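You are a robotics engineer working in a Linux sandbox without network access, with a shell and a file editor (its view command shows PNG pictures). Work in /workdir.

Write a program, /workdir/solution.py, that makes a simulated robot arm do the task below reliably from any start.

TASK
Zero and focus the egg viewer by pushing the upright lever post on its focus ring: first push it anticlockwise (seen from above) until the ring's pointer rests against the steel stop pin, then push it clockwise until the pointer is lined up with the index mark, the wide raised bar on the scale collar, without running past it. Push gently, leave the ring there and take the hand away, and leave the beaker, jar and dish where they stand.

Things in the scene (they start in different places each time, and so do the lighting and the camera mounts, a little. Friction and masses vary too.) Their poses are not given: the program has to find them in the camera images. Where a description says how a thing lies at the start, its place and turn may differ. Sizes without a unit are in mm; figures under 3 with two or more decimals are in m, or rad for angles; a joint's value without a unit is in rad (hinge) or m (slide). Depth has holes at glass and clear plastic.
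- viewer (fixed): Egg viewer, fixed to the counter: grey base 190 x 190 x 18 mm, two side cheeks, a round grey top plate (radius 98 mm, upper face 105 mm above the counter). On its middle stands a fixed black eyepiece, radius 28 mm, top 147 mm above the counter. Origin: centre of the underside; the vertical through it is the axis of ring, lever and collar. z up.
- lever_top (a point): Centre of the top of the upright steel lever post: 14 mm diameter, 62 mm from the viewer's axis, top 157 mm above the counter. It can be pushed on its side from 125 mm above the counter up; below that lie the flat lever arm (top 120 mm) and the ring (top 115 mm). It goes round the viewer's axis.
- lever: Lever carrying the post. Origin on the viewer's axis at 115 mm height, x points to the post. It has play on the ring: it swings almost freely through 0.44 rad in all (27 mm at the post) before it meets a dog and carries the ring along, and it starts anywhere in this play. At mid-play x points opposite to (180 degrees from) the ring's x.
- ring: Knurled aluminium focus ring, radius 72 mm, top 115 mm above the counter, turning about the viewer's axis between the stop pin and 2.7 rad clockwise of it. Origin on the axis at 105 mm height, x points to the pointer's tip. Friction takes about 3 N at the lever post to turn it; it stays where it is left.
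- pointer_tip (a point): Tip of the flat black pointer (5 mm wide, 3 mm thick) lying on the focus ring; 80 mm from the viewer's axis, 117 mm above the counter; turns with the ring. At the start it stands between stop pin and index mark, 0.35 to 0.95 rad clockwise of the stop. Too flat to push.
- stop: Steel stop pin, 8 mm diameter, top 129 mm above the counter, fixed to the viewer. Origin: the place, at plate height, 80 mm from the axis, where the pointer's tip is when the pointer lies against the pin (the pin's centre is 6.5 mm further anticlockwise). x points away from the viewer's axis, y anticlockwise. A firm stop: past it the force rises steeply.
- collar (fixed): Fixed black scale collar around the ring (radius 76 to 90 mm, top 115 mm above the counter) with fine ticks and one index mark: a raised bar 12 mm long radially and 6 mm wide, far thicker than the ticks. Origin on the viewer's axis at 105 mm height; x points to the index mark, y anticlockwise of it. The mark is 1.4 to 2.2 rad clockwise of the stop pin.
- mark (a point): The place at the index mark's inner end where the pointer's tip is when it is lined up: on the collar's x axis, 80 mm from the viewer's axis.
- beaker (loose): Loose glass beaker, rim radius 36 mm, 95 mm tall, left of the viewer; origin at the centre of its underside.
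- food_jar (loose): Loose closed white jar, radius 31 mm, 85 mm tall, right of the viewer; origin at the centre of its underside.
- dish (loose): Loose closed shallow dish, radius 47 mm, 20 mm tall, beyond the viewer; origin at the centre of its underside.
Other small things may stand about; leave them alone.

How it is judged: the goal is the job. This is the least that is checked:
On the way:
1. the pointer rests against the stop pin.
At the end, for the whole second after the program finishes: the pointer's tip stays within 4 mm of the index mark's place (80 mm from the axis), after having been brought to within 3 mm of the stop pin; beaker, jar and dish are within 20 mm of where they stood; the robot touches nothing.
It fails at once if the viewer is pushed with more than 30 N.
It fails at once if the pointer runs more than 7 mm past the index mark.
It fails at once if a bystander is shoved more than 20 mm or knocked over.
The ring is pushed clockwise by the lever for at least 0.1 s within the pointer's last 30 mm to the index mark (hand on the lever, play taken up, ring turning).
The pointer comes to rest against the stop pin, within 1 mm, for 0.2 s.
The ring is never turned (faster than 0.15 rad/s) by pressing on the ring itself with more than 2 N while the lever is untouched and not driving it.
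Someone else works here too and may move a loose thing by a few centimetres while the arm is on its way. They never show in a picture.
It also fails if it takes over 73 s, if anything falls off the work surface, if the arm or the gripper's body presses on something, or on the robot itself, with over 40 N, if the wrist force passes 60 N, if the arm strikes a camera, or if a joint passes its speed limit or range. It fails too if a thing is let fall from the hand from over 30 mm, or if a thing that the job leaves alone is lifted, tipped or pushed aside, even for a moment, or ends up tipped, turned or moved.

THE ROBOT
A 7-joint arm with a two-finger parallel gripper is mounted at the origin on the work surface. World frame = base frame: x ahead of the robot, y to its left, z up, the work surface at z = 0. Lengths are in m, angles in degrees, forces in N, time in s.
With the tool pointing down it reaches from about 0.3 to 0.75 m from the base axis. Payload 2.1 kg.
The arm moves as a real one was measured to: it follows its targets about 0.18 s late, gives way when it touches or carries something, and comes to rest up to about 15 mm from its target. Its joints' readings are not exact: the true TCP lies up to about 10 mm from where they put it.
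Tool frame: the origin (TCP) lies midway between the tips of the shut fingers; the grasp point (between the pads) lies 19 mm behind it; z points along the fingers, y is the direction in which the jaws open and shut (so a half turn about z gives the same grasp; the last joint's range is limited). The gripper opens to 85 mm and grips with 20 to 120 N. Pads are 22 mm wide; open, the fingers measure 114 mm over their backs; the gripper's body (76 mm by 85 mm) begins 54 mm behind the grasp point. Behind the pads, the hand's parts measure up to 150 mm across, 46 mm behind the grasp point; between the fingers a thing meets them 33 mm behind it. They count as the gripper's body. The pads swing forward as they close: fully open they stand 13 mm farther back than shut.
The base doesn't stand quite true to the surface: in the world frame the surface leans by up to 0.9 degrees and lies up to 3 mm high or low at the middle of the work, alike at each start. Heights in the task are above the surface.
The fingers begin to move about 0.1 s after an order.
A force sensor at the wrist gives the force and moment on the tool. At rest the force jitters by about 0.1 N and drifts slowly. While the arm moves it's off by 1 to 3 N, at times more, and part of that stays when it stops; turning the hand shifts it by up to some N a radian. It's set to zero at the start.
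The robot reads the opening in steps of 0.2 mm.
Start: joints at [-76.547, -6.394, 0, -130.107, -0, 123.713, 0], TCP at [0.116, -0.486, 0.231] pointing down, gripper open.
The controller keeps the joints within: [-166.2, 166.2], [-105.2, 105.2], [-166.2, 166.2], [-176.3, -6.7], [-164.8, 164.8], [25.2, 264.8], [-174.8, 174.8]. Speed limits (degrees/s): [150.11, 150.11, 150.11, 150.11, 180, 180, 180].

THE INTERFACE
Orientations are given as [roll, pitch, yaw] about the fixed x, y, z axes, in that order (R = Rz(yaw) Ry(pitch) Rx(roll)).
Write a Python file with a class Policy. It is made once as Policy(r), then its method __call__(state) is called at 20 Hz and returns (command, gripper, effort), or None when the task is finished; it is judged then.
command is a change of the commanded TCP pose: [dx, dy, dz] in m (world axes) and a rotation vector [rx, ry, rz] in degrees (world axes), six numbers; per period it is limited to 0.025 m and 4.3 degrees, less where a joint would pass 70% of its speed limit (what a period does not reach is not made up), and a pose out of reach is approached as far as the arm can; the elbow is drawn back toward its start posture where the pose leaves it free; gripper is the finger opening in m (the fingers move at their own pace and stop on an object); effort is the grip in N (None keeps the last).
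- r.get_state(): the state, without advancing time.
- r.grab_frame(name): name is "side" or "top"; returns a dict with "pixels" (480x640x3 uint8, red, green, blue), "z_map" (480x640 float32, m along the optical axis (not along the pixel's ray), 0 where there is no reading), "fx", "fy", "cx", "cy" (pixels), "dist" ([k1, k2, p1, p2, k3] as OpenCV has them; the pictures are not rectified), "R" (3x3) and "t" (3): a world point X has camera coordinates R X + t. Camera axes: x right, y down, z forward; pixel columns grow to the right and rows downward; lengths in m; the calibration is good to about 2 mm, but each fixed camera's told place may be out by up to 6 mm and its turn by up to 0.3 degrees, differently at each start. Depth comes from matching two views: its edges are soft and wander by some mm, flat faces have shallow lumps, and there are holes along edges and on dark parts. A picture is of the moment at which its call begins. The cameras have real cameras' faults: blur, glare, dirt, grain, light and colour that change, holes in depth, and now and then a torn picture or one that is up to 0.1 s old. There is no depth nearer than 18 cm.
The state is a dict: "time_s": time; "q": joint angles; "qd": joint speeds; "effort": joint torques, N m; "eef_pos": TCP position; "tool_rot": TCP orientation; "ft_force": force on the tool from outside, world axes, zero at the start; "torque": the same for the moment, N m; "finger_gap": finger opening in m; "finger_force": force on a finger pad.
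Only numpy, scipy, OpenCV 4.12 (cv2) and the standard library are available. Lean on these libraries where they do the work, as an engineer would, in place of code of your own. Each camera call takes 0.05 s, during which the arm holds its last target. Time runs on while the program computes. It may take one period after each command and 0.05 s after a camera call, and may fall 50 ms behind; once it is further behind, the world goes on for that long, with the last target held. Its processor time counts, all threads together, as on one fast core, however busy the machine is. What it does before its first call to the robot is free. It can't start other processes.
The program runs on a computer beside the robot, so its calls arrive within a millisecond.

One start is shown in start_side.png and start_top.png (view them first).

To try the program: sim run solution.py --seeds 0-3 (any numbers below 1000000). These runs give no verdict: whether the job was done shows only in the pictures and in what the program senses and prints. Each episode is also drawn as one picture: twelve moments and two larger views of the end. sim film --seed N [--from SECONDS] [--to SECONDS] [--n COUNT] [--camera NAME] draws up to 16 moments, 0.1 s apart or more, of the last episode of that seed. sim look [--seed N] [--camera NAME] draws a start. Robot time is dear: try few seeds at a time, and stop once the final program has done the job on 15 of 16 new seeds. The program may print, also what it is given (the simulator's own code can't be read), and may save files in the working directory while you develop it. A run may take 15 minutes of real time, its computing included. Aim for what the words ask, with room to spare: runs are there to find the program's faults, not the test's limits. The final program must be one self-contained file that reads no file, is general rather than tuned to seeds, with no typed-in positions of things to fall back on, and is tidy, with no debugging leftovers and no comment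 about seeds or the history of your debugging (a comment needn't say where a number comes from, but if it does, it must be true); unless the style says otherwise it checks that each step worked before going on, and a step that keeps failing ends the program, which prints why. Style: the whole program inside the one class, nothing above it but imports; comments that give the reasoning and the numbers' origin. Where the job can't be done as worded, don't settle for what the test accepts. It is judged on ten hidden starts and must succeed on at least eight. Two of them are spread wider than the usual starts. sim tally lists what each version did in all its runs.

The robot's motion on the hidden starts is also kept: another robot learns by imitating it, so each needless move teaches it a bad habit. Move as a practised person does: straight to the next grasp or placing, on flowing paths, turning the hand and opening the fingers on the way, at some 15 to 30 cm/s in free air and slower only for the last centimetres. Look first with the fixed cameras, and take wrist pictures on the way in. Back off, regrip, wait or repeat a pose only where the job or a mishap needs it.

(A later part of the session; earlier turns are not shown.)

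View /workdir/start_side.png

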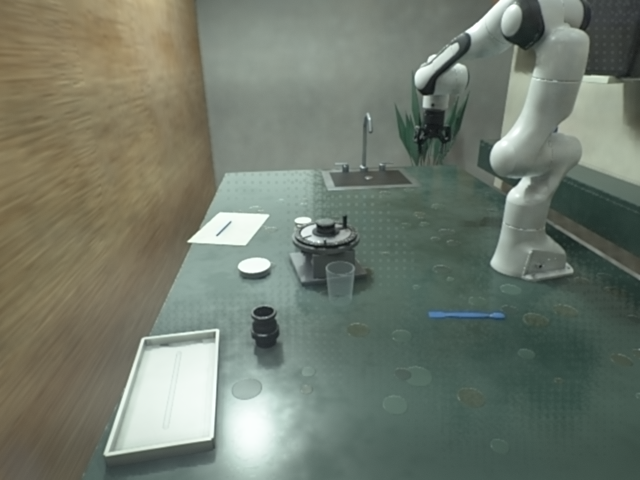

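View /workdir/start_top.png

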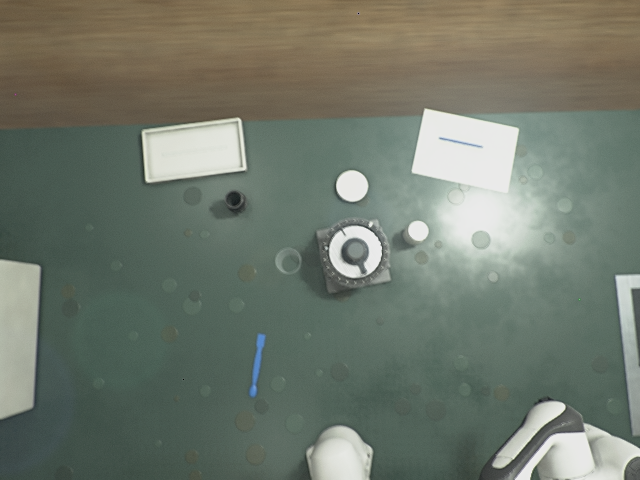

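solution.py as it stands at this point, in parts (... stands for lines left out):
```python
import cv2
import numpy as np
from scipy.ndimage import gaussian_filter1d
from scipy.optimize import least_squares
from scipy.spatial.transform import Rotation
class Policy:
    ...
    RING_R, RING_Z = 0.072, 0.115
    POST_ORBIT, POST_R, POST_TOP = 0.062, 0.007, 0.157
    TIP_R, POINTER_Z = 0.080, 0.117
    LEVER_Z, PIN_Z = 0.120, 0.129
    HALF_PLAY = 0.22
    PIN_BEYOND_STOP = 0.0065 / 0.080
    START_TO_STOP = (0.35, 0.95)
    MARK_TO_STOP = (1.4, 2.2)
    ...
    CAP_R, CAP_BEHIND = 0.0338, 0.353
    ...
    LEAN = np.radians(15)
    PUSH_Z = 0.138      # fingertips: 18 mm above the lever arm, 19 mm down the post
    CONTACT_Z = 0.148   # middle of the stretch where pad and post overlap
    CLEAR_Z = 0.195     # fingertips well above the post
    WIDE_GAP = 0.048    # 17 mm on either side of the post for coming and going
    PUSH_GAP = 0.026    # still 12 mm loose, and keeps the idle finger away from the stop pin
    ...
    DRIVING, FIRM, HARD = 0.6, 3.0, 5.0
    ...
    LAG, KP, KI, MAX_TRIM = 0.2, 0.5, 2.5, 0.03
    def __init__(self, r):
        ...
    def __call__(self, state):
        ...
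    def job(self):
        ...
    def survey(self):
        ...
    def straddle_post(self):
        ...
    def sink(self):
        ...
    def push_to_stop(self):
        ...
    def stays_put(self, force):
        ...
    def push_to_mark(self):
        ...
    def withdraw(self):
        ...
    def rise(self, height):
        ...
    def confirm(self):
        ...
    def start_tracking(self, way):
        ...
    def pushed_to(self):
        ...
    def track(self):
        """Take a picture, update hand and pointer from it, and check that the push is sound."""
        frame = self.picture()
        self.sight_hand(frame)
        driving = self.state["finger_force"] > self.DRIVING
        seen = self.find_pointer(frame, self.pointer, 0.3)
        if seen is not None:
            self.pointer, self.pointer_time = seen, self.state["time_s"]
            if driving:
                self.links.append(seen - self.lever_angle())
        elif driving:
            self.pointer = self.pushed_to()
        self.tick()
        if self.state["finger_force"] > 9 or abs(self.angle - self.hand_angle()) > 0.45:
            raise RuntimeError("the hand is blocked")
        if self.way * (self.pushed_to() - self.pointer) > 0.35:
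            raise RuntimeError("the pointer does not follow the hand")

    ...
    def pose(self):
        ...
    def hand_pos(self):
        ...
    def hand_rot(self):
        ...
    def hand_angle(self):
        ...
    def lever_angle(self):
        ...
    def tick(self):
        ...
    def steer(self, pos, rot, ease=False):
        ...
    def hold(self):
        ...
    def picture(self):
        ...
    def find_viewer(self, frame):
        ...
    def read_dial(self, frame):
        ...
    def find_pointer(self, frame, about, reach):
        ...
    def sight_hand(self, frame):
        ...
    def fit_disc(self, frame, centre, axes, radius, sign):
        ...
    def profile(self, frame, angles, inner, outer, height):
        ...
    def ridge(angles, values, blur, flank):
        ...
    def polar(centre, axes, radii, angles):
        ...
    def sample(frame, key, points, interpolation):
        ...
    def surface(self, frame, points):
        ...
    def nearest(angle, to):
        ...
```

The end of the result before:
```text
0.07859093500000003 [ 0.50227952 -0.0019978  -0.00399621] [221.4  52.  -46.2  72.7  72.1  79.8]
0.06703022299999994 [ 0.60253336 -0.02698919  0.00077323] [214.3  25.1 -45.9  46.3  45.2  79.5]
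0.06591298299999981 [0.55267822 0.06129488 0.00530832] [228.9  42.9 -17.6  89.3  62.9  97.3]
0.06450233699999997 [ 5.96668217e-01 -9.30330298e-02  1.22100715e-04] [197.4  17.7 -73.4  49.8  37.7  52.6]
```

```bash
cd /workdir; cat > go.sh <<'E'
cat solution.py devtail.py > dev.py; sim run dev.py --seeds $1
E
cat > show.py <<'E'
import pickle,glob,sys,numpy as np
from scipy.spatial.transform import Rotation as Rot
np.set_printoptions(precision=1,suppress=True,linewidth=220,floatmode='fixed')
L,I=pickle.load(open(sys.argv[1],'rb')); print({k:np.degrees(I[k]) for k in('lever','mark','stop_range')},I['stop_seen'] and np.degrees(I['stop_seen']))
for i,l in enumerate(L):
    if l['ph']=='straddle_post' and l['time_s']<2.6 and i%5: continue
    p=l['eef_pos']+l['herr']-I['base']; R=Rot.from_euler('xyz',l['tool_rot'],degrees=True)
    print('%5.2f %-10s'%(l['time_s'],l['ph'][-10:]),'r %5.1f z %5.1f a %6.1f ref %6.1f'%(np.hypot(*p[:2])*1e3,p[2]*1e3,np.degrees(np.arctan2(p[1],p[0]))%360,np.degrees(l['angle'])),'ff %.1f'%l['finger_force'],'ptr %6.1f push %6.1f link %6.1f'%tuple(np.degrees([l['pointer'],l.get('pushed',0),l.get('link',0)])),'*' if l['time_s']-l['pointer_time']>.07 else ' ','trim',l['trim']*1e3,'he',l['herr']*1e3,l['ns'],'cpu %d'%(l['cpu']*1e3))
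E
sh go.sh 0-1; for f in logs/*.log; do python3 show.py $f > $f.txt; done; cat $(ls logs/*.txt|head -1)
```

```text
seed 0: ran (9.3 s)
  peaks (forces smoothed over 0.04 s; joint_speed as a share of its limit): {'wrist_N': 8.88, 'joint_speed': 0.27}
  printed:
    Stopped: the pointer does not follow the hand
    1799217763_19477 [ 6.025e-01 -2.700e-02  5.000e-04]
seed 1: ran (10.7 s)
  peaks (forces smoothed over 0.04 s; joint_speed as a share of its limit): {'wrist_N': 8.1, 'joint_speed': 0.23}
  printed:
    Stopped: the pointer does not follow the hand
    1799217770_19479 [0.5527 0.0613 0.0049]
seed 0 drawn, picture: /workdir/pics/film_10_0.png
seed 1 drawn, picture: /workdir/pics/film_10_1.png
2 run
{'lever': np.float64(214.2862153789279), 'mark': np.float64(-45.92787593938845), 'stop_range': array([45.2, 79.5])} 46.3183290766752
 0.25 addle_post r 669.0 z 231.7 a  223.4 ref  214.3 ff 0.0 ptr   25.1 push    0.0 link    0.0   trim [-0.2 -0.3  0.0] he [0.0 0.0 0.0] 0 cpu 137
 0.50 addle_post r 661.4 z 230.7 a  223.6 ref  214.3 ff 0.0 ptr   25.1 push    0.0 link    0.0   trim [-1.8 -2.3  0.1] he [0.0 0.0 0.0] 0 cpu 0
 0.75 addle_post r 610.9 z 225.7 a  224.0 ref  214.3 ff 0.0 ptr   25.1 push    0.0 link    0.0   trim [-6.1 -5.3 -1.1] he [0.0 0.0 0.0] 0 cpu 0
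 1.00 addle_post r 533.2 z 225.3 a  223.5 ref  214.3 ff 0.0 ptr   25.1 push    0.0 link    0.0   trim [-9.7 -6.3 -1.2] he [0.0 0.0 0.0] 0 cpu 0
 1.25 addle_post r 466.3 z 220.4 a  222.7 ref  214.3 ff 0.0 ptr   25.1 push    0.0 link    0.0   trim [-9.1 -5.8  0.0] he [0.0 0.0 0.0] 0 cpu 0
 1.50 addle_post r 397.4 z 213.9 a  222.5 ref  214.3 ff 0.0 ptr   25.1 push    0.0 link    0.0   trim [-6.8 -6.7  0.0] he [0.0 0.0 0.0] 0 cpu 0
 1.75 addle_post r 327.1 z 212.8 a  221.8 ref  214.3 ff 0.0 ptr   25.1 push    0.0 link    0.0   trim [-4.7 -6.5  0.4] he [0.0 0.0 0.0] 0 cpu 0
 2.00 addle_post r 261.2 z 209.2 a  220.1 ref  214.3 ff 0.0 ptr   25.1 push    0.0 link    0.0   trim [-0.7 -4.8  3.3] he [0.0 0.0 0.0] 0 cpu 0
 2.25 addle_post r 193.9 z 201.4 a  218.8 ref  214.3 ff 0.0 ptr   25.1 push    0.0 link    0.0   trim [ 6.0 -1.8  4.3] he [0.0 0.0 0.0] 0 cpu 0
 2.65 addle_post r 104.2 z 197.4 a  217.8 ref  214.3 ff 0.0 ptr   25.1 push    0.0 link    0.0   trim [10.4  0.4  5.1] he [2.8 0.9 0.7] 4 cpu 13
 2.75 addle_post r  88.1 z 195.8 a  216.4 ref  214.3 ff 0.0 ptr   25.1 push    0.0 link    0.0   trim [10.6  0.8  4.9] he [3.4 1.1 0.8] 5 cpu 14
 2.85 addle_post r  75.3 z 193.2 a  214.6 ref  214.3 ff 0.0 ptr   25.1 push    0.0 link    0.0   trim [10.5  1.4  5.0] he [3.7 1.2 0.8] 6 cpu 17
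 2.95 addle_post r  65.8 z 189.5 a  213.0 ref  214.3 ff 0.0 ptr   25.1 push    0.0 link    0.0   trim [10.2  2.1  5.2] he [3.9 1.2 0.8] 7 cpu 15
 3.05 _post/sink r  59.3 z 184.9 a  212.2 ref  214.3 ff 0.0 ptr   25.1 push    0.0 link    0.0   trim [9.8 2.7 5.2] he [4.0 1.2 0.7] 8 cpu 13
 3.15 _post/sink r  56.0 z 179.9 a  212.5 ref  214.3 ff 0.0 ptr   25.1 push    0.0 link    0.0   trim [9.1 3.1 4.7] he [4.1 1.2 0.6] 9 cpu 17
 3.25 _post/sink r  55.1 z 174.9 a  213.3 ref  214.3 ff 0.0 ptr   25.1 push    0.0 link    0.0   trim [8.1 3.4 4.2] he [4.1 1.1 0.5] 10 cpu 14
 3.35 _post/sink r  55.1 z 170.7 a  214.3 ref  214.3 ff 0.0 ptr   25.1 push    0.0 link    0.0   trim [7.1 3.4 3.8] he [4.1 1.0 0.4] 11 cpu 14
 3.45 _post/sink r  55.4 z 167.1 a  215.6 ref  214.3 ff 0.0 ptr   25.1 push    0.0 link    0.0   trim [6.1 3.0 3.8] he [4.1 1.0 0.3] 12 cpu 14
 3.55 _post/sink r  55.5 z 163.4 a  216.6 ref  214.3 ff 0.0 ptr   25.1 push    0.0 link    0.0   trim [5.0 2.5 4.1] he [4.1 0.9 0.3] 13 cpu 13
 3.65 _post/sink r  54.9 z 159.0 a  217.1 ref  214.3 ff 0.0 ptr   25.1 push    0.0 link    0.0   trim [3.7 1.8 4.6] he [4.0 0.9 0.2] 14 cpu 13
 3.75 _post/sink r  54.5 z 153.5 a  216.9 ref  214.3 ff 0.0 ptr   25.1 push    0.0 link    0.0   trim [2.4 1.2 4.9] he [4.0 0.9 0.2] 15 cpu 16
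 3.85 _post/sink r  54.9 z 147.2 a  216.0 ref  214.3 ff 0.0 ptr   25.1 push    0.0 link    0.0   trim [1.3 0.8 4.9] he [3.9 0.9 0.2] 16 cpu 15
 4.00 sh_to_stop r  56.5 z 138.5 a  214.9 ref  215.4 ff 0.0 ptr   25.1 push    6.4 link -192.6   trim [0.6 0.6 4.4] he [3.8 0.9 0.4] 18 cpu 33
 4.10 sh_to_stop r  57.4 z 135.1 a  214.8 ref  217.7 ff 0.0 ptr   25.1 push    6.3 link -192.6   trim [0.4 0.5 3.6] he [3.8 0.9 0.4] 19 cpu 17
 4.20 sh_to_stop r  58.2 z 134.4 a  215.2 ref  221.2 ff 0.0 ptr   25.1 push   13.0 link -192.6   trim [0.3 0.6 2.7] he [3.7 0.9 0.4] 20 cpu 15
 4.30 sh_to_stop r  59.4 z 134.4 a  216.5 ref  224.6 ff 0.0 ptr   25.1 push   18.3 link -192.6   trim [0.5 0.9 1.8] he [3.7 0.9 0.4] 21 cpu 16
 4.40 sh_to_stop r  60.9 z 135.0 a  217.8 ref  228.0 ff 0.0 ptr   25.1 push   19.5 link -192.6   trim [1.0 1.8 1.2] he [3.7 0.9 0.4] 22 cpu 14
 4.50 sh_to_stop r  61.6 z 136.7 a  219.6 ref  231.5 ff 0.0 ptr   25.1 push   21.3 link -192.6   trim [1.4 3.2 0.9] he [3.6 1.0 0.4] 23 cpu 17
 4.60 sh_to_stop r  61.0 z 138.9 a  222.9 ref  234.9 ff 0.0 ptr   25.1 push   24.5 link -192.6   trim [1.5 4.6 1.2] he [3.6 1.0 0.4] 24 cpu 15
 4.70 sh_to_stop r  59.8 z 139.9 a  227.1 ref  237.8 ff 0.2 ptr   25.1 push   28.8 link -192.6   trim [1.4 5.7 1.7] he [3.6 1.0 0.2] 25 cpu 16
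 4.80 sh_to_stop r  59.4 z 139.2 a  230.4 ref  240.1 ff 1.4 ptr   25.1 push   32.2 link -192.6   trim [1.1 6.9 1.9] he [3.6 1.1 0.1] 26 cpu 15
 4.90 sh_to_stop r  59.3 z 138.7 a  232.2 ref  242.6 ff 1.9 ptr   26.8 push   31.0 link -195.7   trim [0.9 8.3 2.0] he [3.6 1.1 0.0] 27 cpu 17
 5.00 sh_to_stop r  59.5 z 138.7 a  234.4 ref  245.2 ff 2.0 ptr   29.1 push   30.3 link -198.6   trim [0.7 9.8 2.2] he [3.5 1.2 0.2] 28 cpu 14
 5.10 sh_to_stop r  59.9 z 138.6 a  237.0 ref  247.3 ff 2.2 ptr   31.4 push   32.9 link -198.7   trim [ 0.6 11.2  2.3] he [3.5 1.2 0.1] 29 cpu 18
 5.20 sh_to_stop r  60.1 z 138.3 a  240.0 ref  248.8 ff 2.2 ptr   34.6 push   36.0 link -198.6   trim [ 0.7 12.6  2.4] he [3.4 1.2 0.0] 30 cpu 17
 5.30 sh_to_stop r  60.2 z 137.9 a  243.6 ref  249.7 ff 2.2 ptr   37.7 push   39.5 link -198.6   trim [ 0.8 13.6  2.4] he [ 3.4  1.3 -0.0] 31 cpu 16
 5.40 sh_to_stop r  60.2 z 137.8 a  247.2 ref  250.5 ff 2.0 ptr   41.7 push   43.2 link -198.6   trim [ 1.0 14.0  2.4] he [3.4 1.3 0.2] 32 cpu 21
 5.50 /stays_put r  59.9 z 137.4 a  249.4 ref  250.5 ff 3.7 ptr   45.5 push   45.5 link -198.4   trim [ 1.0 14.0  2.4] he [3.3 1.3 0.4] 33 cpu 16
 5.60 /stays_put r  59.6 z 137.7 a  249.1 ref  250.5 ff 3.0 ptr   45.5 push   45.4 link -198.2   trim [ 1.0 14.0  2.4] he [3.3 1.4 0.6] 34 cpu 17
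 5.70 /stays_put r  59.1 z 137.8 a  248.9 ref  250.5 ff 2.9 ptr   45.5 push   45.2 link -198.2   trim [ 1.0 14.0  2.4] he [3.3 1.8 0.6] 35 cpu 23
 5.80 /stays_put r  58.9 z 137.8 a  248.7 ref  250.5 ff 3.1 ptr   45.5 push   45.3 link -198.0   trim [ 1.0 14.0  2.4] he [3.2 2.0 0.7] 36 cpu 17
 5.90 sh_to_mark r  58.8 z 137.8 a  248.7 ref  249.4 ff 3.1 ptr   45.5 push   87.1 link -167.4   trim [0.9 5.8 2.3] he [3.2 2.2 0.7] 37 cpu 19
 6.00 sh_to_mark r  58.7 z 137.8 a  248.7 ref  247.1 ff 3.0 ptr   45.5 push   66.3 link -188.2   trim [0.8 2.5 2.2] he [3.2 2.3 0.7] 38 cpu 18
 6.10 sh_to_mark r  58.7 z 137.5 a  248.5 ref  243.7 ff 2.4 ptr   45.5 push   45.3 link -209.0   trim [0.7 1.1 2.1] he [3.3 2.4 0.6] 39 cpu 19
 6.20 sh_to_mark r  58.8 z 137.1 a  248.5 ref  239.7 ff 2.2 ptr   45.5 push   45.4 link -208.9   trim [0.6 0.8 1.8] he [3.3 2.4 0.4] 40 cpu 18
 6.30 sh_to_mark r  58.9 z 136.6 a  248.5 ref  235.6 ff 1.0 ptr   45.5 push   45.4 link -208.8   trim [ 0.4 -0.4  1.4] he [3.3 2.4 0.3] 41 cpu 17
 6.40 sh_to_mark r  58.2 z 134.9 a  248.3 ref  231.6 ff 0.0 ptr   45.5 push   44.9 link -208.8   trim [-0.2 -2.5  0.4] he [3.3 2.4 0.2] 42 cpu 17
 6.50 sh_to_mark r  56.3 z 132.8 a  245.4 ref  227.6 ff 0.0 ptr   45.5 push   41.8 link -208.8   trim [-1.1 -4.7 -1.2] he [3.3 2.4 0.2] 43 cpu 18
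 6.60 sh_to_mark r  54.8 z 132.0 a  239.2 ref  223.6 ff 0.0 ptr   45.7 push   35.7 link -208.8   trim [-2.1 -6.4 -3.0] he [3.3 2.4 0.2] 44 cpu 16
 6.70 sh_to_mark r  54.8 z 133.3 a  232.3 ref  219.6 ff 0.2 ptr   45.5 push   29.1 link -208.8   trim [-3.1 -7.3 -4.5] he [3.3 2.3 0.2] 45 cpu 22
 6.80 hdraw/rise r  56.0 z 136.0 a  226.1 ref  231.6 ff 0.1 ptr   45.5 push   23.1 link -208.8   trim [-3.7 -8.0 -5.2] he [3.2 2.3 0.2] 46 cpu 16
 6.85 hdraw/rise r  56.7 z 137.4 a  223.5 ref  231.6 ff 0.1 ptr   45.5 push   20.5 link -208.8 * trim [-3.9 -8.3 -5.3] he [3.2 2.3 0.2] 46 cpu 0
 6.90 hdraw/rise r  57.3 z 138.7 a  221.0 ref  231.6 ff 0.1 ptr   45.5 push   18.1 link -208.8 * trim [-4.1 -8.5 -5.3] he [3.2 2.3 0.2] 46 cpu 1
 6.95 hdraw/rise r  57.8 z 140.5 a  220.2 ref  231.6 ff 0.0 ptr   45.5 push   20.1 link -208.8 * trim [-4.4 -7.9 -5.3] he [3.2 2.3 0.2] 46 cpu 0
 7.00 hdraw/rise r  58.8 z 142.3 a  220.7 ref  231.6 ff 0.0 ptr   45.5 push   23.9 link -208.8 * trim [-4.6 -6.5 -5.3] he [3.2 2.3 0.2] 46 cpu 0
 7.05 hdraw/rise r  60.6 z 144.0 a  221.1 ref  231.6 ff 0.0 ptr   45.5 push   27.5 link -208.8 * trim [-4.5 -5.1 -5.4] he [3.2 2.3 0.2] 46 cpu 0
 7.10 hdraw/rise r  62.1 z 146.3 a  222.4 ref  231.6 ff 0.0 ptr   45.5 push   29.3 link -208.8 * trim [-4.2 -3.8 -5.7] he [3.2 2.3 0.2] 46 cpu 0
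 7.15 hdraw/rise r  63.0 z 149.7 a  224.6 ref  231.6 ff 0.0 ptr   45.5 push   31.6 link -208.8 * trim [-3.7 -2.9 -6.1] he [3.2 2.3 0.2] 46 cpu 0
 7.20 hdraw/rise r  63.1 z 154.4 a  227.2 ref  231.6 ff 0.0 ptr   45.5 push   34.2 link -208.8 * trim [-3.1 -2.3 -6.7] he [3.2 2.3 0.2] 46 cpu 0
 7.25 hdraw/rise r  62.7 z 160.3 a  229.6 ref  231.6 ff 0.0 ptr   45.5 push   36.8 link -208.8 * trim [-2.5 -2.0 -7.4] he [3.2 2.3 0.2] 46 cpu 0
 7.30 hdraw/rise r  61.6 z 167.5 a  231.5 ref  231.6 ff 0.0 ptr   45.5 push   38.7 link -208.8 * trim [-2.0 -2.0 -8.2] he [3.2 2.3 0.2] 46 cpu 0
 7.35 hdraw/rise r  60.2 z 175.6 a  232.8 ref  231.6 ff 0.0 ptr   45.5 push   40.0 link -208.8 * trim [-1.6 -2.1 -8.9] he [3.2 2.3 0.2] 46 cpu 0
 7.40 hdraw/rise r  58.8 z 184.4 a  233.4 ref  231.6 ff 0.0 ptr   45.5 push   40.5 link -208.8 * trim [-1.5 -2.4 -9.5] he [3.2 2.3 0.2] 46 cpu 0
 7.45 hdraw/rise r  57.7 z 193.4 a  233.4 ref  231.6 ff 0.0 ptr   45.5 push   40.5 link -208.8 * trim [ -1.6  -2.6 -10.0] he [3.2 2.3 0.2] 46 cpu 1
 7.50 hdraw/rise r  57.2 z 201.9 a  233.0 ref  231.6 ff 0.0 ptr   45.5 push   40.0 link -208.8 * trim [ -1.9  -2.7 -10.1] he [3.2 2.3 0.2] 46 cpu 1
 7.55 hdraw/rise r  57.2 z 209.5 a  232.3 ref  231.6 ff 0.0 ptr   45.5 push   39.3 link -208.8 * trim [ -2.2  -2.8 -10.0] he [3.2 2.3 0.2] 46 cpu 0
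 7.60 hdraw/rise r  57.7 z 215.7 a  231.5 ref  231.6 ff 0.0 ptr   45.5 push   38.6 link -208.8 * trim [ -2.2  -2.8 -10.0] he [3.2 2.3 0.2] 46 cpu 0
```

```bash
cd /workdir; grep -A14 -m1 -B6 'ff [12]' $(ls logs/*.txt|tail -1) | cut -c1-150; grep stays $(ls logs/*.txt|tail -1); head -1 $(ls logs/*.txt|tail -1)
python3 - <<'E'
s=open('solution.py').read()
s=s.replace('''        driving = self.state["finger_force"] > self.DRIVING
''','''        # Force on a pad drives the ring only if it is the pushing pad, at the end of the play.
        driving = (self.state["finger_force"] > self.DRIVING
                   and abs(self.lever_angle() + self.links[0] - self.pointer) < 0.3)
''')
open('solution.py','w').write(s)
E
mkdir -p old; mv logs/* old/; sh go.sh 0-3; for f in logs/*.log; do python3 show.py $f > $f.txt; done; tail -n +45 $(ls logs/*.txt|head -1)
```

```text
 4.50 sh_to_stop r  61.6 z 135.2 a  232.4 ref  242.6 ff 0.0 ptr   42.9 push   34.1 link -192.6   trim [1.4 1.8 1.3] he [-6.2  5.8  2.0] 22 cpu 19
 4.60 sh_to_stop r  62.1 z 137.2 a  234.3 ref  246.1 ff 0.0 ptr   42.9 push   36.0 link -192.6   trim [1.9 3.2 1.2] he [-6.3  5.9  2.0] 23 cpu 16
 4.70 sh_to_stop r  60.8 z 139.4 a  237.7 ref  249.5 ff 0.0 ptr   42.9 push   39.4 link -192.6   trim [2.0 4.5 1.6] he [-6.3  6.0  2.0] 24 cpu 16
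 4.80 sh_to_stop r  58.7 z 140.5 a  242.1 ref  253.0 ff 0.3 ptr   42.9 push   43.8 link -192.6   trim [1.5 5.5 2.1] he [-6.3  6.0  2.1] 25 cpu 15
 4.90 sh_to_stop r  57.0 z 139.7 a  246.3 ref  256.4 ff 0.2 ptr   42.9 push   48.0 link -192.6   trim [0.7 6.2 2.3] he [-6.4  6.1  2.2] 26 cpu 15
 5.00 sh_to_stop r  56.1 z 138.0 a  249.6 ref  259.8 ff 0.6 ptr   42.9 push   51.3 link -192.6   trim [-0.2  6.9  2.1] he [-6.4  6.1  2.1] 27 cpu 18
 5.10 sh_to_stop r  55.7 z 137.4 a  251.0 ref  263.3 ff 1.8 ptr   44.3 push   49.1 link -196.5   trim [-1.2  8.1  1.6] he [-6.4  6.2  2.1] 28 cpu 17
 5.20 sh_to_stop r  55.9 z 137.3 a  253.1 ref  266.7 ff 1.8 ptr   46.6 push   47.9 link -200.0   trim [-2.3  9.6  1.2] he [-6.4  6.3  2.1] 29 cpu 15
 5.30 sh_to_stop r  56.4 z 137.3 a  256.7 ref  270.1 ff 1.8 ptr   49.8 push   51.5 link -199.9   trim [-3.2 11.1  0.8] he [-6.4  6.4  2.0] 30 cpu 20
 5.40 sh_to_stop r  57.4 z 137.3 a  261.4 ref  273.6 ff 1.9 ptr   54.1 push   56.3 link -199.8   trim [-3.8 12.4  0.4] he [-6.4  6.5  2.0] 30 cpu 16
 5.50 sh_to_stop r  58.5 z 137.3 a  266.6 ref  277.0 ff 1.8 ptr   59.2 push   61.4 link -199.8   trim [-4.1 13.2  0.1] he [-6.4  6.6  2.0] 30 cpu 16
 5.60 sh_to_stop r  59.6 z 137.3 a  271.7 ref  280.5 ff 1.8 ptr   64.7 push   66.6 link -199.6   trim [-4.0 13.7 -0.0] he [-6.4  6.6  2.0] 30 cpu 16
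 5.70 sh_to_stop r  60.5 z 137.3 a  276.2 ref  283.5 ff 1.7 ptr   69.8 push   71.3 link -199.3   trim [-3.7 14.0 -0.1] he [-6.4  6.6  2.0] 30 cpu 19
 5.80 sh_to_stop r  61.1 z 137.3 a  280.0 ref  285.7 ff 1.7 ptr   74.4 push   75.5 link -199.0   trim [-3.3 14.1 -0.2] he [-6.4  6.6  2.0] 30 cpu 18
 5.90 sh_to_stop r  61.5 z 137.4 a  283.5 ref  287.1 ff 1.7 ptr   78.4 push   79.3 link -198.6   trim [-2.7 14.2 -0.2] he [-6.4  6.6  2.0] 30 cpu 19
 6.00 sh_to_stop r  62.0 z 137.4 a  286.5 ref  288.0 ff 1.7 ptr   82.1 push   82.8 link -198.2   trim [-2.0 14.0 -0.2] he [-6.4  6.6  2.0] 30 cpu 16
 6.10 sh_to_stop r  62.3 z 137.4 a  289.0 ref  288.8 ff 1.6 ptr   85.3 push   85.7 link -197.8   trim [-1.2 13.5 -0.1] he [-6.4  6.6  2.0] 30 cpu 15
 6.20 sh_to_stop r  62.5 z 137.5 a  290.6 ref  289.7 ff 1.6 ptr   87.9 push   87.7 link -197.4   trim [-0.4 12.8 -0.0] he [-6.4  6.6  2.0] 30 cpu 18
 6.30 sh_to_stop r  62.3 z 137.5 a  290.6 ref  290.5 ff 1.8 ptr   88.7 push   88.0 link -197.1   trim [ 0.3 12.3  0.0] he [-6.4  6.6  2.0] 30 cpu 16
 6.40 sh_to_stop r  62.1 z 137.5 a  290.5 ref  291.4 ff 1.8 ptr   88.7 push   88.4 link -196.6   trim [ 1.0 12.1  0.1] he [-6.4  6.6  2.0] 30 cpu 17
 6.50 sh_to_stop r  61.9 z 137.5 a  290.4 ref  292.3 ff 2.0 ptr   88.7 push   88.5 link -196.4   trim [ 1.7 12.1  0.1] he [-6.4  6.6  2.0] 30 cpu 22
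 6.80 /stays_put r  61.3 z 137.4 a  290.2 ref  294.0 ff 3.1 ptr   88.7 push   88.5 link -196.2   trim [ 2.8 13.0  0.2] he [-6.4  6.6  2.0] 30 cpu 16
 6.90 /stays_put r  61.2 z 137.4 a  290.1 ref  294.0 ff 3.5 ptr   88.4 push   88.5 link -196.2   trim [ 2.8 13.0  0.2] he [-6.4  6.6  2.0] 30 cpu 16
 7.00 /stays_put r  61.1 z 137.4 a  290.0 ref  294.0 ff 3.6 ptr   88.7 push   88.5 link -196.2   trim [ 2.8 13.0  0.2] he [-6.4  6.6  2.0] 30 cpu 15
 7.10 /stays_put r  61.0 z 137.4 a  290.0 ref  294.0 ff 3.6 ptr   88.7 push   88.6 link -196.0   trim [ 2.8 13.0  0.2] he [-6.4  6.6  2.0] 30 cpu 19
{'lever': np.float64(228.89663915476388), 'mark': np.float64(-17.566465080412925), 'stop_range': array([62.9, 97.3])} 89.29016371148695
seed 0: ran (13.71 s, 0.06 s of it while the program computed)
  peaks (forces smoothed over 0.04 s; joint_speed as a share of its limit): {'wrist_N': 8.88, 'joint_speed': 0.38}
  printed:
    Done: zeroed at the stop, pointer +0.8 mm short of the mark.
    1799217843_27393 [ 6.025e-01 -2.700e-02  5.000e-04]
seed 1: ran (14.4 s)
  peaks (forces smoothed over 0.04 s; joint_speed as a share of its limit): {'wrist_N': 22.48, 'joint_speed': 0.39}
  printed:
    Stopped: the hand is blocked
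    1799217846_27397 [0.5527 0.0613 0.0049]
seed 2: ran (14.75 s)
  peaks (forces smoothed over 0.04 s; joint_speed as a share of its limit): {'wrist_N': 8.72, 'joint_speed': 0.38}
  printed:
    Done: zeroed at the stop, pointer +0.4 mm short of the mark.
    1799217858_27396 [ 5.965e-01 -9.300e-02  5.000e-04]
seed 3: ran (14.05 s)
  peaks (forces smoothed over 0.04 s; joint_speed as a share of its limit): {'wrist_N': 8.36, 'joint_speed': 0.39}
  printed:
    Done: zeroed at the stop, pointer -0.4 mm short of the mark.
    1799217851_27398 [ 0.5023 -0.002  -0.0038]
seed 0 drawn, picture: /workdir/pics/film_14_0.png
seed 1 drawn, picture: /workdir/pics/film_14_1.png
seed 2 drawn, picture: /workdir/pics/film_14_2.png
seed 3 drawn, picture: /workdir/pics/film_14_3.png
4 run
 6.10 sh_to_mark r  58.7 z 137.5 a  248.5 ref  243.7 ff 2.4 ptr   45.5 push   86.9 link -167.4   trim [0.7 1.1 2.1] he [3.3 2.4 0.6] 39 cpu 15
 6.20 sh_to_mark r  58.8 z 137.1 a  248.5 ref  239.7 ff 2.2 ptr   45.5 push   86.9 link -167.4   trim [0.6 0.8 1.8] he [3.3 2.4 0.4] 40 cpu 17
 6.30 sh_to_mark r  58.9 z 136.6 a  248.5 ref  235.6 ff 1.0 ptr   45.5 push   86.8 link -167.4   trim [ 0.4 -0.4  1.4] he [3.3 2.4 0.3] 41 cpu 16
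 6.40 sh_to_mark r  58.2 z 134.9 a  248.3 ref  231.6 ff 0.0 ptr   45.5 push   86.3 link -167.4   trim [-0.2 -2.5  0.4] he [3.3 2.4 0.2] 42 cpu 14
 6.50 sh_to_mark r  56.3 z 132.8 a  245.4 ref  227.6 ff 0.0 ptr   45.5 push   83.2 link -167.4   trim [-1.1 -4.7 -1.2] he [3.3 2.4 0.2] 43 cpu 15
 6.60 sh_to_mark r  54.8 z 132.0 a  239.2 ref  223.6 ff 0.0 ptr   45.7 push   77.1 link -167.4   trim [-2.1 -6.4 -3.0] he [3.3 2.4 0.2] 44 cpu 16
 6.70 sh_to_mark r  54.8 z 133.3 a  232.3 ref  219.6 ff 0.2 ptr   45.5 push   70.5 link -167.4   trim [-3.1 -7.3 -4.5] he [3.3 2.3 0.2] 45 cpu 15
 6.80 sh_to_mark r  56.0 z 136.0 a  226.1 ref  215.6 ff 0.1 ptr   45.5 push   64.5 link -167.4   trim [-3.8 -7.8 -5.2] he [3.2 2.3 0.2] 46 cpu 16
 6.90 sh_to_mark r  57.3 z 138.5 a  220.9 ref  211.6 ff 0.1 ptr   45.5 push   59.4 link -167.4   trim [-4.4 -8.1 -5.2] he [3.2 2.1 0.2] 47 cpu 14
 7.00 sh_to_mark r  57.7 z 139.6 a  216.1 ref  207.6 ff 0.1 ptr   45.5 push   54.6 link -167.4   trim [-4.9 -8.1 -5.0] he [3.2 2.0 0.2] 48 cpu 15
 7.10 sh_to_mark r  57.0 z 139.6 a  211.9 ref  203.6 ff 0.5 ptr   45.5 push   50.4 link -167.4   trim [-5.6 -8.1 -4.7] he [3.2 1.8 0.2] 49 cpu 16
 7.20 sh_to_mark r  56.2 z 139.6 a  209.9 ref  199.5 ff 1.4 ptr   43.7 push   45.4 link -170.2   trim [-6.5 -8.6 -4.6] he [3.2 1.7 0.2] 50 cpu 14
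 7.30 sh_to_mark r  55.5 z 139.7 a  207.3 ref  195.5 ff 1.5 ptr   41.7 push   40.1 link -172.8   trim [-7.7 -9.3 -4.4] he [3.3 1.6 0.2] 51 cpu 14
 7.40 sh_to_mark r  55.0 z 139.8 a  203.1 ref  191.5 ff 1.5 ptr   38.6 push   36.0 link -172.7   trim [ -9.0 -10.0  -4.3] he [3.3 1.5 0.2] 52 cpu 15
 7.50 sh_to_mark r  54.8 z 139.9 a  197.6 ref  187.5 ff 1.5 ptr   34.0 push   30.9 link -172.5   trim [-10.3 -10.3  -4.2] he [3.3 1.3 0.3] 53 cpu 16
 7.60 sh_to_mark r  54.9 z 139.9 a  191.9 ref  183.5 ff 1.5 ptr   28.8 push   25.4 link -172.5   trim [-11.4 -10.3  -4.0] he [3.3 1.2 0.3] 54 cpu 20
 7.70 sh_to_mark r  55.7 z 139.6 a  186.9 ref  179.5 ff 1.4 ptr   24.3 push   20.8 link -172.2   trim [-12.4 -10.0  -3.8] he [3.4 1.2 0.3] 55 cpu 14
 7.80 sh_to_mark r  57.1 z 139.1 a  183.0 ref  175.5 ff 1.4 ptr   20.0 push   17.2 link -171.9   trim [-13.0  -9.8  -3.7] he [3.4 1.1 0.4] 56 cpu 15
 7.90 sh_to_mark r  58.2 z 138.6 a  179.8 ref  171.5 ff 1.4 ptr   16.8 push   14.5 link -171.2   trim [-13.3  -9.8  -3.6] he [3.4 1.1 0.5] 57 cpu 14
 8.00 sh_to_mark r  58.8 z 138.3 a  176.5 ref  167.5 ff 1.4 ptr   13.9 push   11.3 link -171.1   trim [-13.5 -10.1  -3.6] he [3.4 1.0 0.5] 58 cpu 15
 8.10 sh_to_mark r  59.1 z 138.3 a  172.9 ref  163.5 ff 1.4 ptr   11.1 push    8.2 link -170.6   trim [-13.6 -10.4  -3.6] he [3.4 1.0 0.6] 59 cpu 15
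 8.20 sh_to_mark r  59.5 z 138.4 a  169.0 ref  159.4 ff 1.5 ptr    7.6 push    4.7 link -170.1   trim [-13.6 -10.8  -3.5] he [3.4 1.0 0.6] 60 cpu 14
 8.30 sh_to_mark r  60.3 z 138.4 a  164.9 ref  155.4 ff 1.5 ptr    4.2 push    1.2 link -169.6   trim [-13.5 -11.2  -3.3] he [3.4 0.9 0.6] 61 cpu 15
 8.40 sh_to_mark r  61.8 z 138.2 a  161.1 ref  151.4 ff 1.4 ptr    0.2 push   -2.4 link -169.2   trim [-13.0 -11.8  -3.1] he [3.5 0.9 0.6] 62 cpu 14
 8.50 sh_to_mark r  64.1 z 137.6 a  157.9 ref  147.4 ff 1.3 ptr   -3.0 push   -5.3 link -168.6   trim [-11.9 -12.6  -2.9] he [3.6 0.9 0.5] 63 cpu 17
 8.60 sh_to_mark r  66.2 z 137.8 a  155.2 ref  143.4 ff 1.3 ptr   -5.8 push   -8.1 link -168.6   trim [-10.4 -13.9  -2.6] he [3.7 0.8 0.6] 64 cpu 15
 8.70 sh_to_mark r  66.9 z 138.4 a  152.2 ref  139.4 ff 1.3 ptr   -8.1 push  -10.6 link -168.0   trim [ -8.9 -15.6  -2.1] he [3.8 0.7 0.7] 65 cpu 15
 8.80 sh_to_mark r  66.5 z 138.4 a  148.4 ref  135.4 ff 1.6 ptr  -11.0 push  -14.0 link -167.7   trim [ -7.5 -17.3  -1.6] he [3.9 0.7 0.7] 66 cpu 16
 8.90 sh_to_mark r  66.4 z 138.6 a  143.7 ref  131.4 ff 1.7 ptr  -15.0 push  -18.3 link -167.2   trim [ -6.0 -18.8  -1.0] he [4.0 0.6 0.8] 67 cpu 15
 9.00 sh_to_mark r  66.4 z 138.8 a  138.2 ref  128.0 ff 1.8 ptr  -19.9 push  -23.4 link -166.7   trim [ -4.5 -19.8  -0.4] he [4.2 0.5 1.0] 68 cpu 15
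 9.10 sh_to_mark r  66.4 z 139.0 a  132.7 ref  125.4 ff 1.7 ptr  -25.3 push  -28.7 link -166.4   trim [ -2.9 -20.4   0.3] he [4.4 0.5 1.2] 69 cpu 14
 9.20 sh_to_mark r  66.3 z 139.2 a  127.9 ref  123.5 ff 1.7 ptr  -30.2 push  -33.2 link -166.0   trim [ -1.3 -20.5   1.0] he [4.6 0.5 1.4] 70 cpu 14
 9.30 sh_to_mark r  65.4 z 138.8 a  124.0 ref  122.1 ff 1.6 ptr  -34.2 push  -36.7 link -165.7   trim [  0.1 -20.2   1.6] he [4.7 0.4 1.5] 71 cpu 14
 9.40 sh_to_mark r  63.2 z 137.8 a  121.4 ref  121.0 ff 1.5 ptr  -37.3 push  -38.5 link -165.3   trim [  1.1 -19.6   1.8] he [4.8 0.4 1.6] 72 cpu 14
 9.50 sh_to_mark r  60.5 z 136.7 a  119.7 ref  120.0 ff 1.4 ptr  -38.8 push  -39.5 link -165.1   trim [  1.5 -19.0   1.5] he [4.9 0.3 1.6] 73 cpu 15
 9.60 sh_to_mark r  58.3 z 135.8 a  118.9 ref  119.1 ff 1.4 ptr  -39.6 push  -39.8 link -165.0   trim [  1.4 -18.5   1.0] he [4.9 0.2 1.7] 74 cpu 15
 9.70 sh_to_mark r  57.6 z 135.7 a  118.5 ref  118.3 ff 1.4 ptr  -39.9 push  -40.2 link -164.9   trim [  1.1 -18.1   0.3] he [5.0 0.1 1.7] 75 cpu 15
 9.80 sh_to_mark r  57.4 z 135.8 a  118.2 ref  117.4 ff 1.4 ptr  -40.2 push  -40.5 link -164.9   trim [  0.8 -17.8  -0.4] he [5.0 0.1 1.7] 76 cpu 14
 9.90 sh_to_mark r  57.3 z 135.8 a  117.8 ref  116.7 ff 1.3 ptr  -40.5 push  -40.9 link -164.9   trim [  0.5 -17.7  -1.0] he [5.0 0.0 1.7] 77 cpu 20
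10.00 sh_to_mark r  57.2 z 135.7 a  117.3 ref  116.0 ff 1.3 ptr  -40.8 push  -41.4 link -164.8   trim [  0.1 -17.6  -1.7] he [ 5.0 -0.0  1.6] 78 cpu 15
10.10 sh_to_mark r  57.1 z 135.7 a  116.5 ref  115.4 ff 1.3 ptr  -41.3 push  -42.1 link -164.8   trim [ -0.2 -17.6  -2.4] he [ 5.0 -0.0  1.5] 79 cpu 14
10.20 sh_to_mark r  57.1 z 135.7 a  115.8 ref  114.9 ff 1.3 ptr  -42.2 push  -42.6 link -164.6   trim [ -0.6 -17.5  -3.1] he [ 5.0 -0.1  1.5] 80 cpu 14
10.30 sh_to_mark r  57.1 z 135.7 a  115.1 ref  114.5 ff 1.2 ptr  -42.8 push  -43.3 link -164.5   trim [ -1.0 -17.4  -3.8] he [ 5.0 -0.2  1.5] 81 cpu 17
10.40 sh_to_mark r  57.1 z 135.7 a  114.5 ref  114.1 ff 1.2 ptr  -43.6 push  -43.9 link -164.5   trim [ -1.4 -17.3  -4.5] he [ 5.0 -0.2  1.5] 82 cpu 15
10.50 sh_to_mark r  57.1 z 135.8 a  114.0 ref  113.7 ff 1.2 ptr  -43.9 push  -44.3 link -164.4   trim [ -1.8 -17.2  -5.2] he [ 5.0 -0.2  1.4] 83 cpu 15
10.60 sh_to_mark r  57.3 z 136.3 a  113.6 ref  113.3 ff 1.2 ptr  -44.2 push  -44.7 link -164.4   trim [ -2.2 -17.1  -5.7] he [ 5.0 -0.2  1.3] 84 cpu 15
10.70 sh_to_mark r  57.5 z 137.0 a  113.2 ref  113.2 ff 1.2 ptr  -44.8 push  -45.0 link -164.4   trim [-2.5 -6.8 -6.1] he [ 4.9 -0.2  1.2] 85 cpu 16
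10.80 sh_to_mark r  57.7 z 137.4 a  113.0 ref  113.2 ff 1.1 ptr  -45.1 push  -45.2 link -164.3   trim [-2.9 -2.7 -6.4] he [ 4.9 -0.2  1.1] 86 cpu 17
10.90 sh_to_mark r  57.5 z 137.3 a  113.1 ref  113.2 ff 0.6 ptr  -45.4 push  -45.1 link -164.3   trim [-3.3 -1.1 -6.7] he [ 4.9 -0.2  1.1] 87 cpu 15
11.00 hdraw/rise r  57.5 z 137.1 a  113.1 ref  118.7 ff 0.5 ptr  -45.4 push  -45.1 link -164.3   trim [-3.7 -1.1 -7.0] he [ 4.9 -0.3  0.9] 88 cpu 15
11.05 hdraw/rise r  57.5 z 137.1 a  113.1 ref  118.7 ff 0.6 ptr  -45.4 push  -45.1 link -164.3 * trim [-3.9 -1.1 -7.2] he [ 4.9 -0.3  0.9] 88 cpu 0
11.10 hdraw/rise r  57.5 z 137.2 a  113.2 ref  118.7 ff 0.3 ptr  -45.4 push  -45.0 link -164.3 * trim [-4.0 -1.1 -7.3] he [ 4.9 -0.3  0.9] 88 cpu 1
11.15 hdraw/rise r  57.7 z 137.9 a  113.3 ref  118.7 ff 0.0 ptr  -45.4 push  -42.2 link -164.3 * trim [-4.2 -0.8 -7.6] he [ 4.9 -0.3  0.9] 88 cpu 0
11.20 hdraw/rise r  57.8 z 139.8 a  113.4 ref  118.7 ff 0.0 ptr  -45.4 push  -38.6 link -164.3 * trim [-4.3 -0.1 -7.9] he [ 4.9 -0.3  0.9] 88 cpu 0
11.25 hdraw/rise r  57.6 z 142.7 a  113.6 ref  118.7 ff 0.0 ptr  -45.4 push  -35.0 link -164.3 * trim [-4.5  0.5 -8.3] he [ 4.9 -0.3  0.9] 88 cpu 0
11.30 hdraw/rise r  57.1 z 146.9 a  113.6 ref  118.7 ff 0.0 ptr  -45.4 push  -34.2 link -164.3 * trim [-4.7  1.1 -8.6] he [ 4.9 -0.3  0.9] 88 cpu 0
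11.35 hdraw/rise r  56.3 z 152.0 a  113.5 ref  118.7 ff 0.0 ptr  -45.4 push  -34.1 link -164.3 * trim [-5.1  1.8 -9.0] he [ 4.9 -0.3  0.9] 88 cpu 0
11.40 hdraw/rise r  55.5 z 158.1 a  113.9 ref  118.7 ff 0.0 ptr  -45.4 push  -33.6 link -164.3 * trim [-5.5  2.3 -9.3] he [ 4.9 -0.3  0.9] 88 cpu 0
11.45 hdraw/rise r  55.0 z 165.0 a  114.6 ref  118.7 ff 0.0 ptr  -45.4 push  -32.9 link -164.3 * trim [-6.0  2.8 -9.7] he [ 4.9 -0.3  0.9] 88 cpu 0
11.50 hdraw/rise r  54.9 z 172.6 a  115.6 ref  118.7 ff 0.0 ptr  -45.4 push  -32.0 link -164.3 * trim [ -6.4   3.2 -10.1] he [ 4.9 -0.3  0.9] 88 cpu 0
11.55 hdraw/rise r  55.4 z 180.5 a  116.8 ref  118.7 ff 0.0 ptr  -45.4 push  -30.9 link -164.3 * trim [ -6.9   3.4 -10.4] he [ 4.9 -0.3  0.9] 88 cpu 0
11.60 hdraw/rise r  56.2 z 188.5 a  118.1 ref  118.7 ff 0.0 ptr  -45.4 push  -29.8 link -164.3 * trim [ -7.2   3.5 -10.6] he [ 4.9 -0.3  0.9] 88 cpu 0
11.65 hdraw/rise r  57.4 z 196.3 a  119.4 ref  118.7 ff 0.0 ptr  -45.4 push  -28.7 link -164.3 * trim [ -7.4   3.4 -10.7] he [ 4.9 -0.3  0.9] 88 cpu 0
11.70 hdraw/rise r  58.7 z 203.5 a  120.6 ref  118.7 ff 0.0 ptr  -45.4 push  -27.7 link -164.3 * trim [ -7.5   3.2 -10.6] he [ 4.9 -0.3  0.9] 88 cpu 0
11.75 hdraw/rise r  59.9 z 209.8 a  121.6 ref  118.7 ff 0.0 ptr  -45.4 push  -26.7 link -164.3 * trim [ -7.5   2.8 -10.4] he [ 4.9 -0.3  0.9] 88 cpu 0
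11.90 hdraw/rise r  61.7 z 220.4 a  123.2 ref  118.7 ff 0.0 ptr  -45.4 push  -25.2 link -164.3 * trim [ -7.5   2.8 -10.4] he [ 4.9 -0.3  0.9] 88 cpu 24
```

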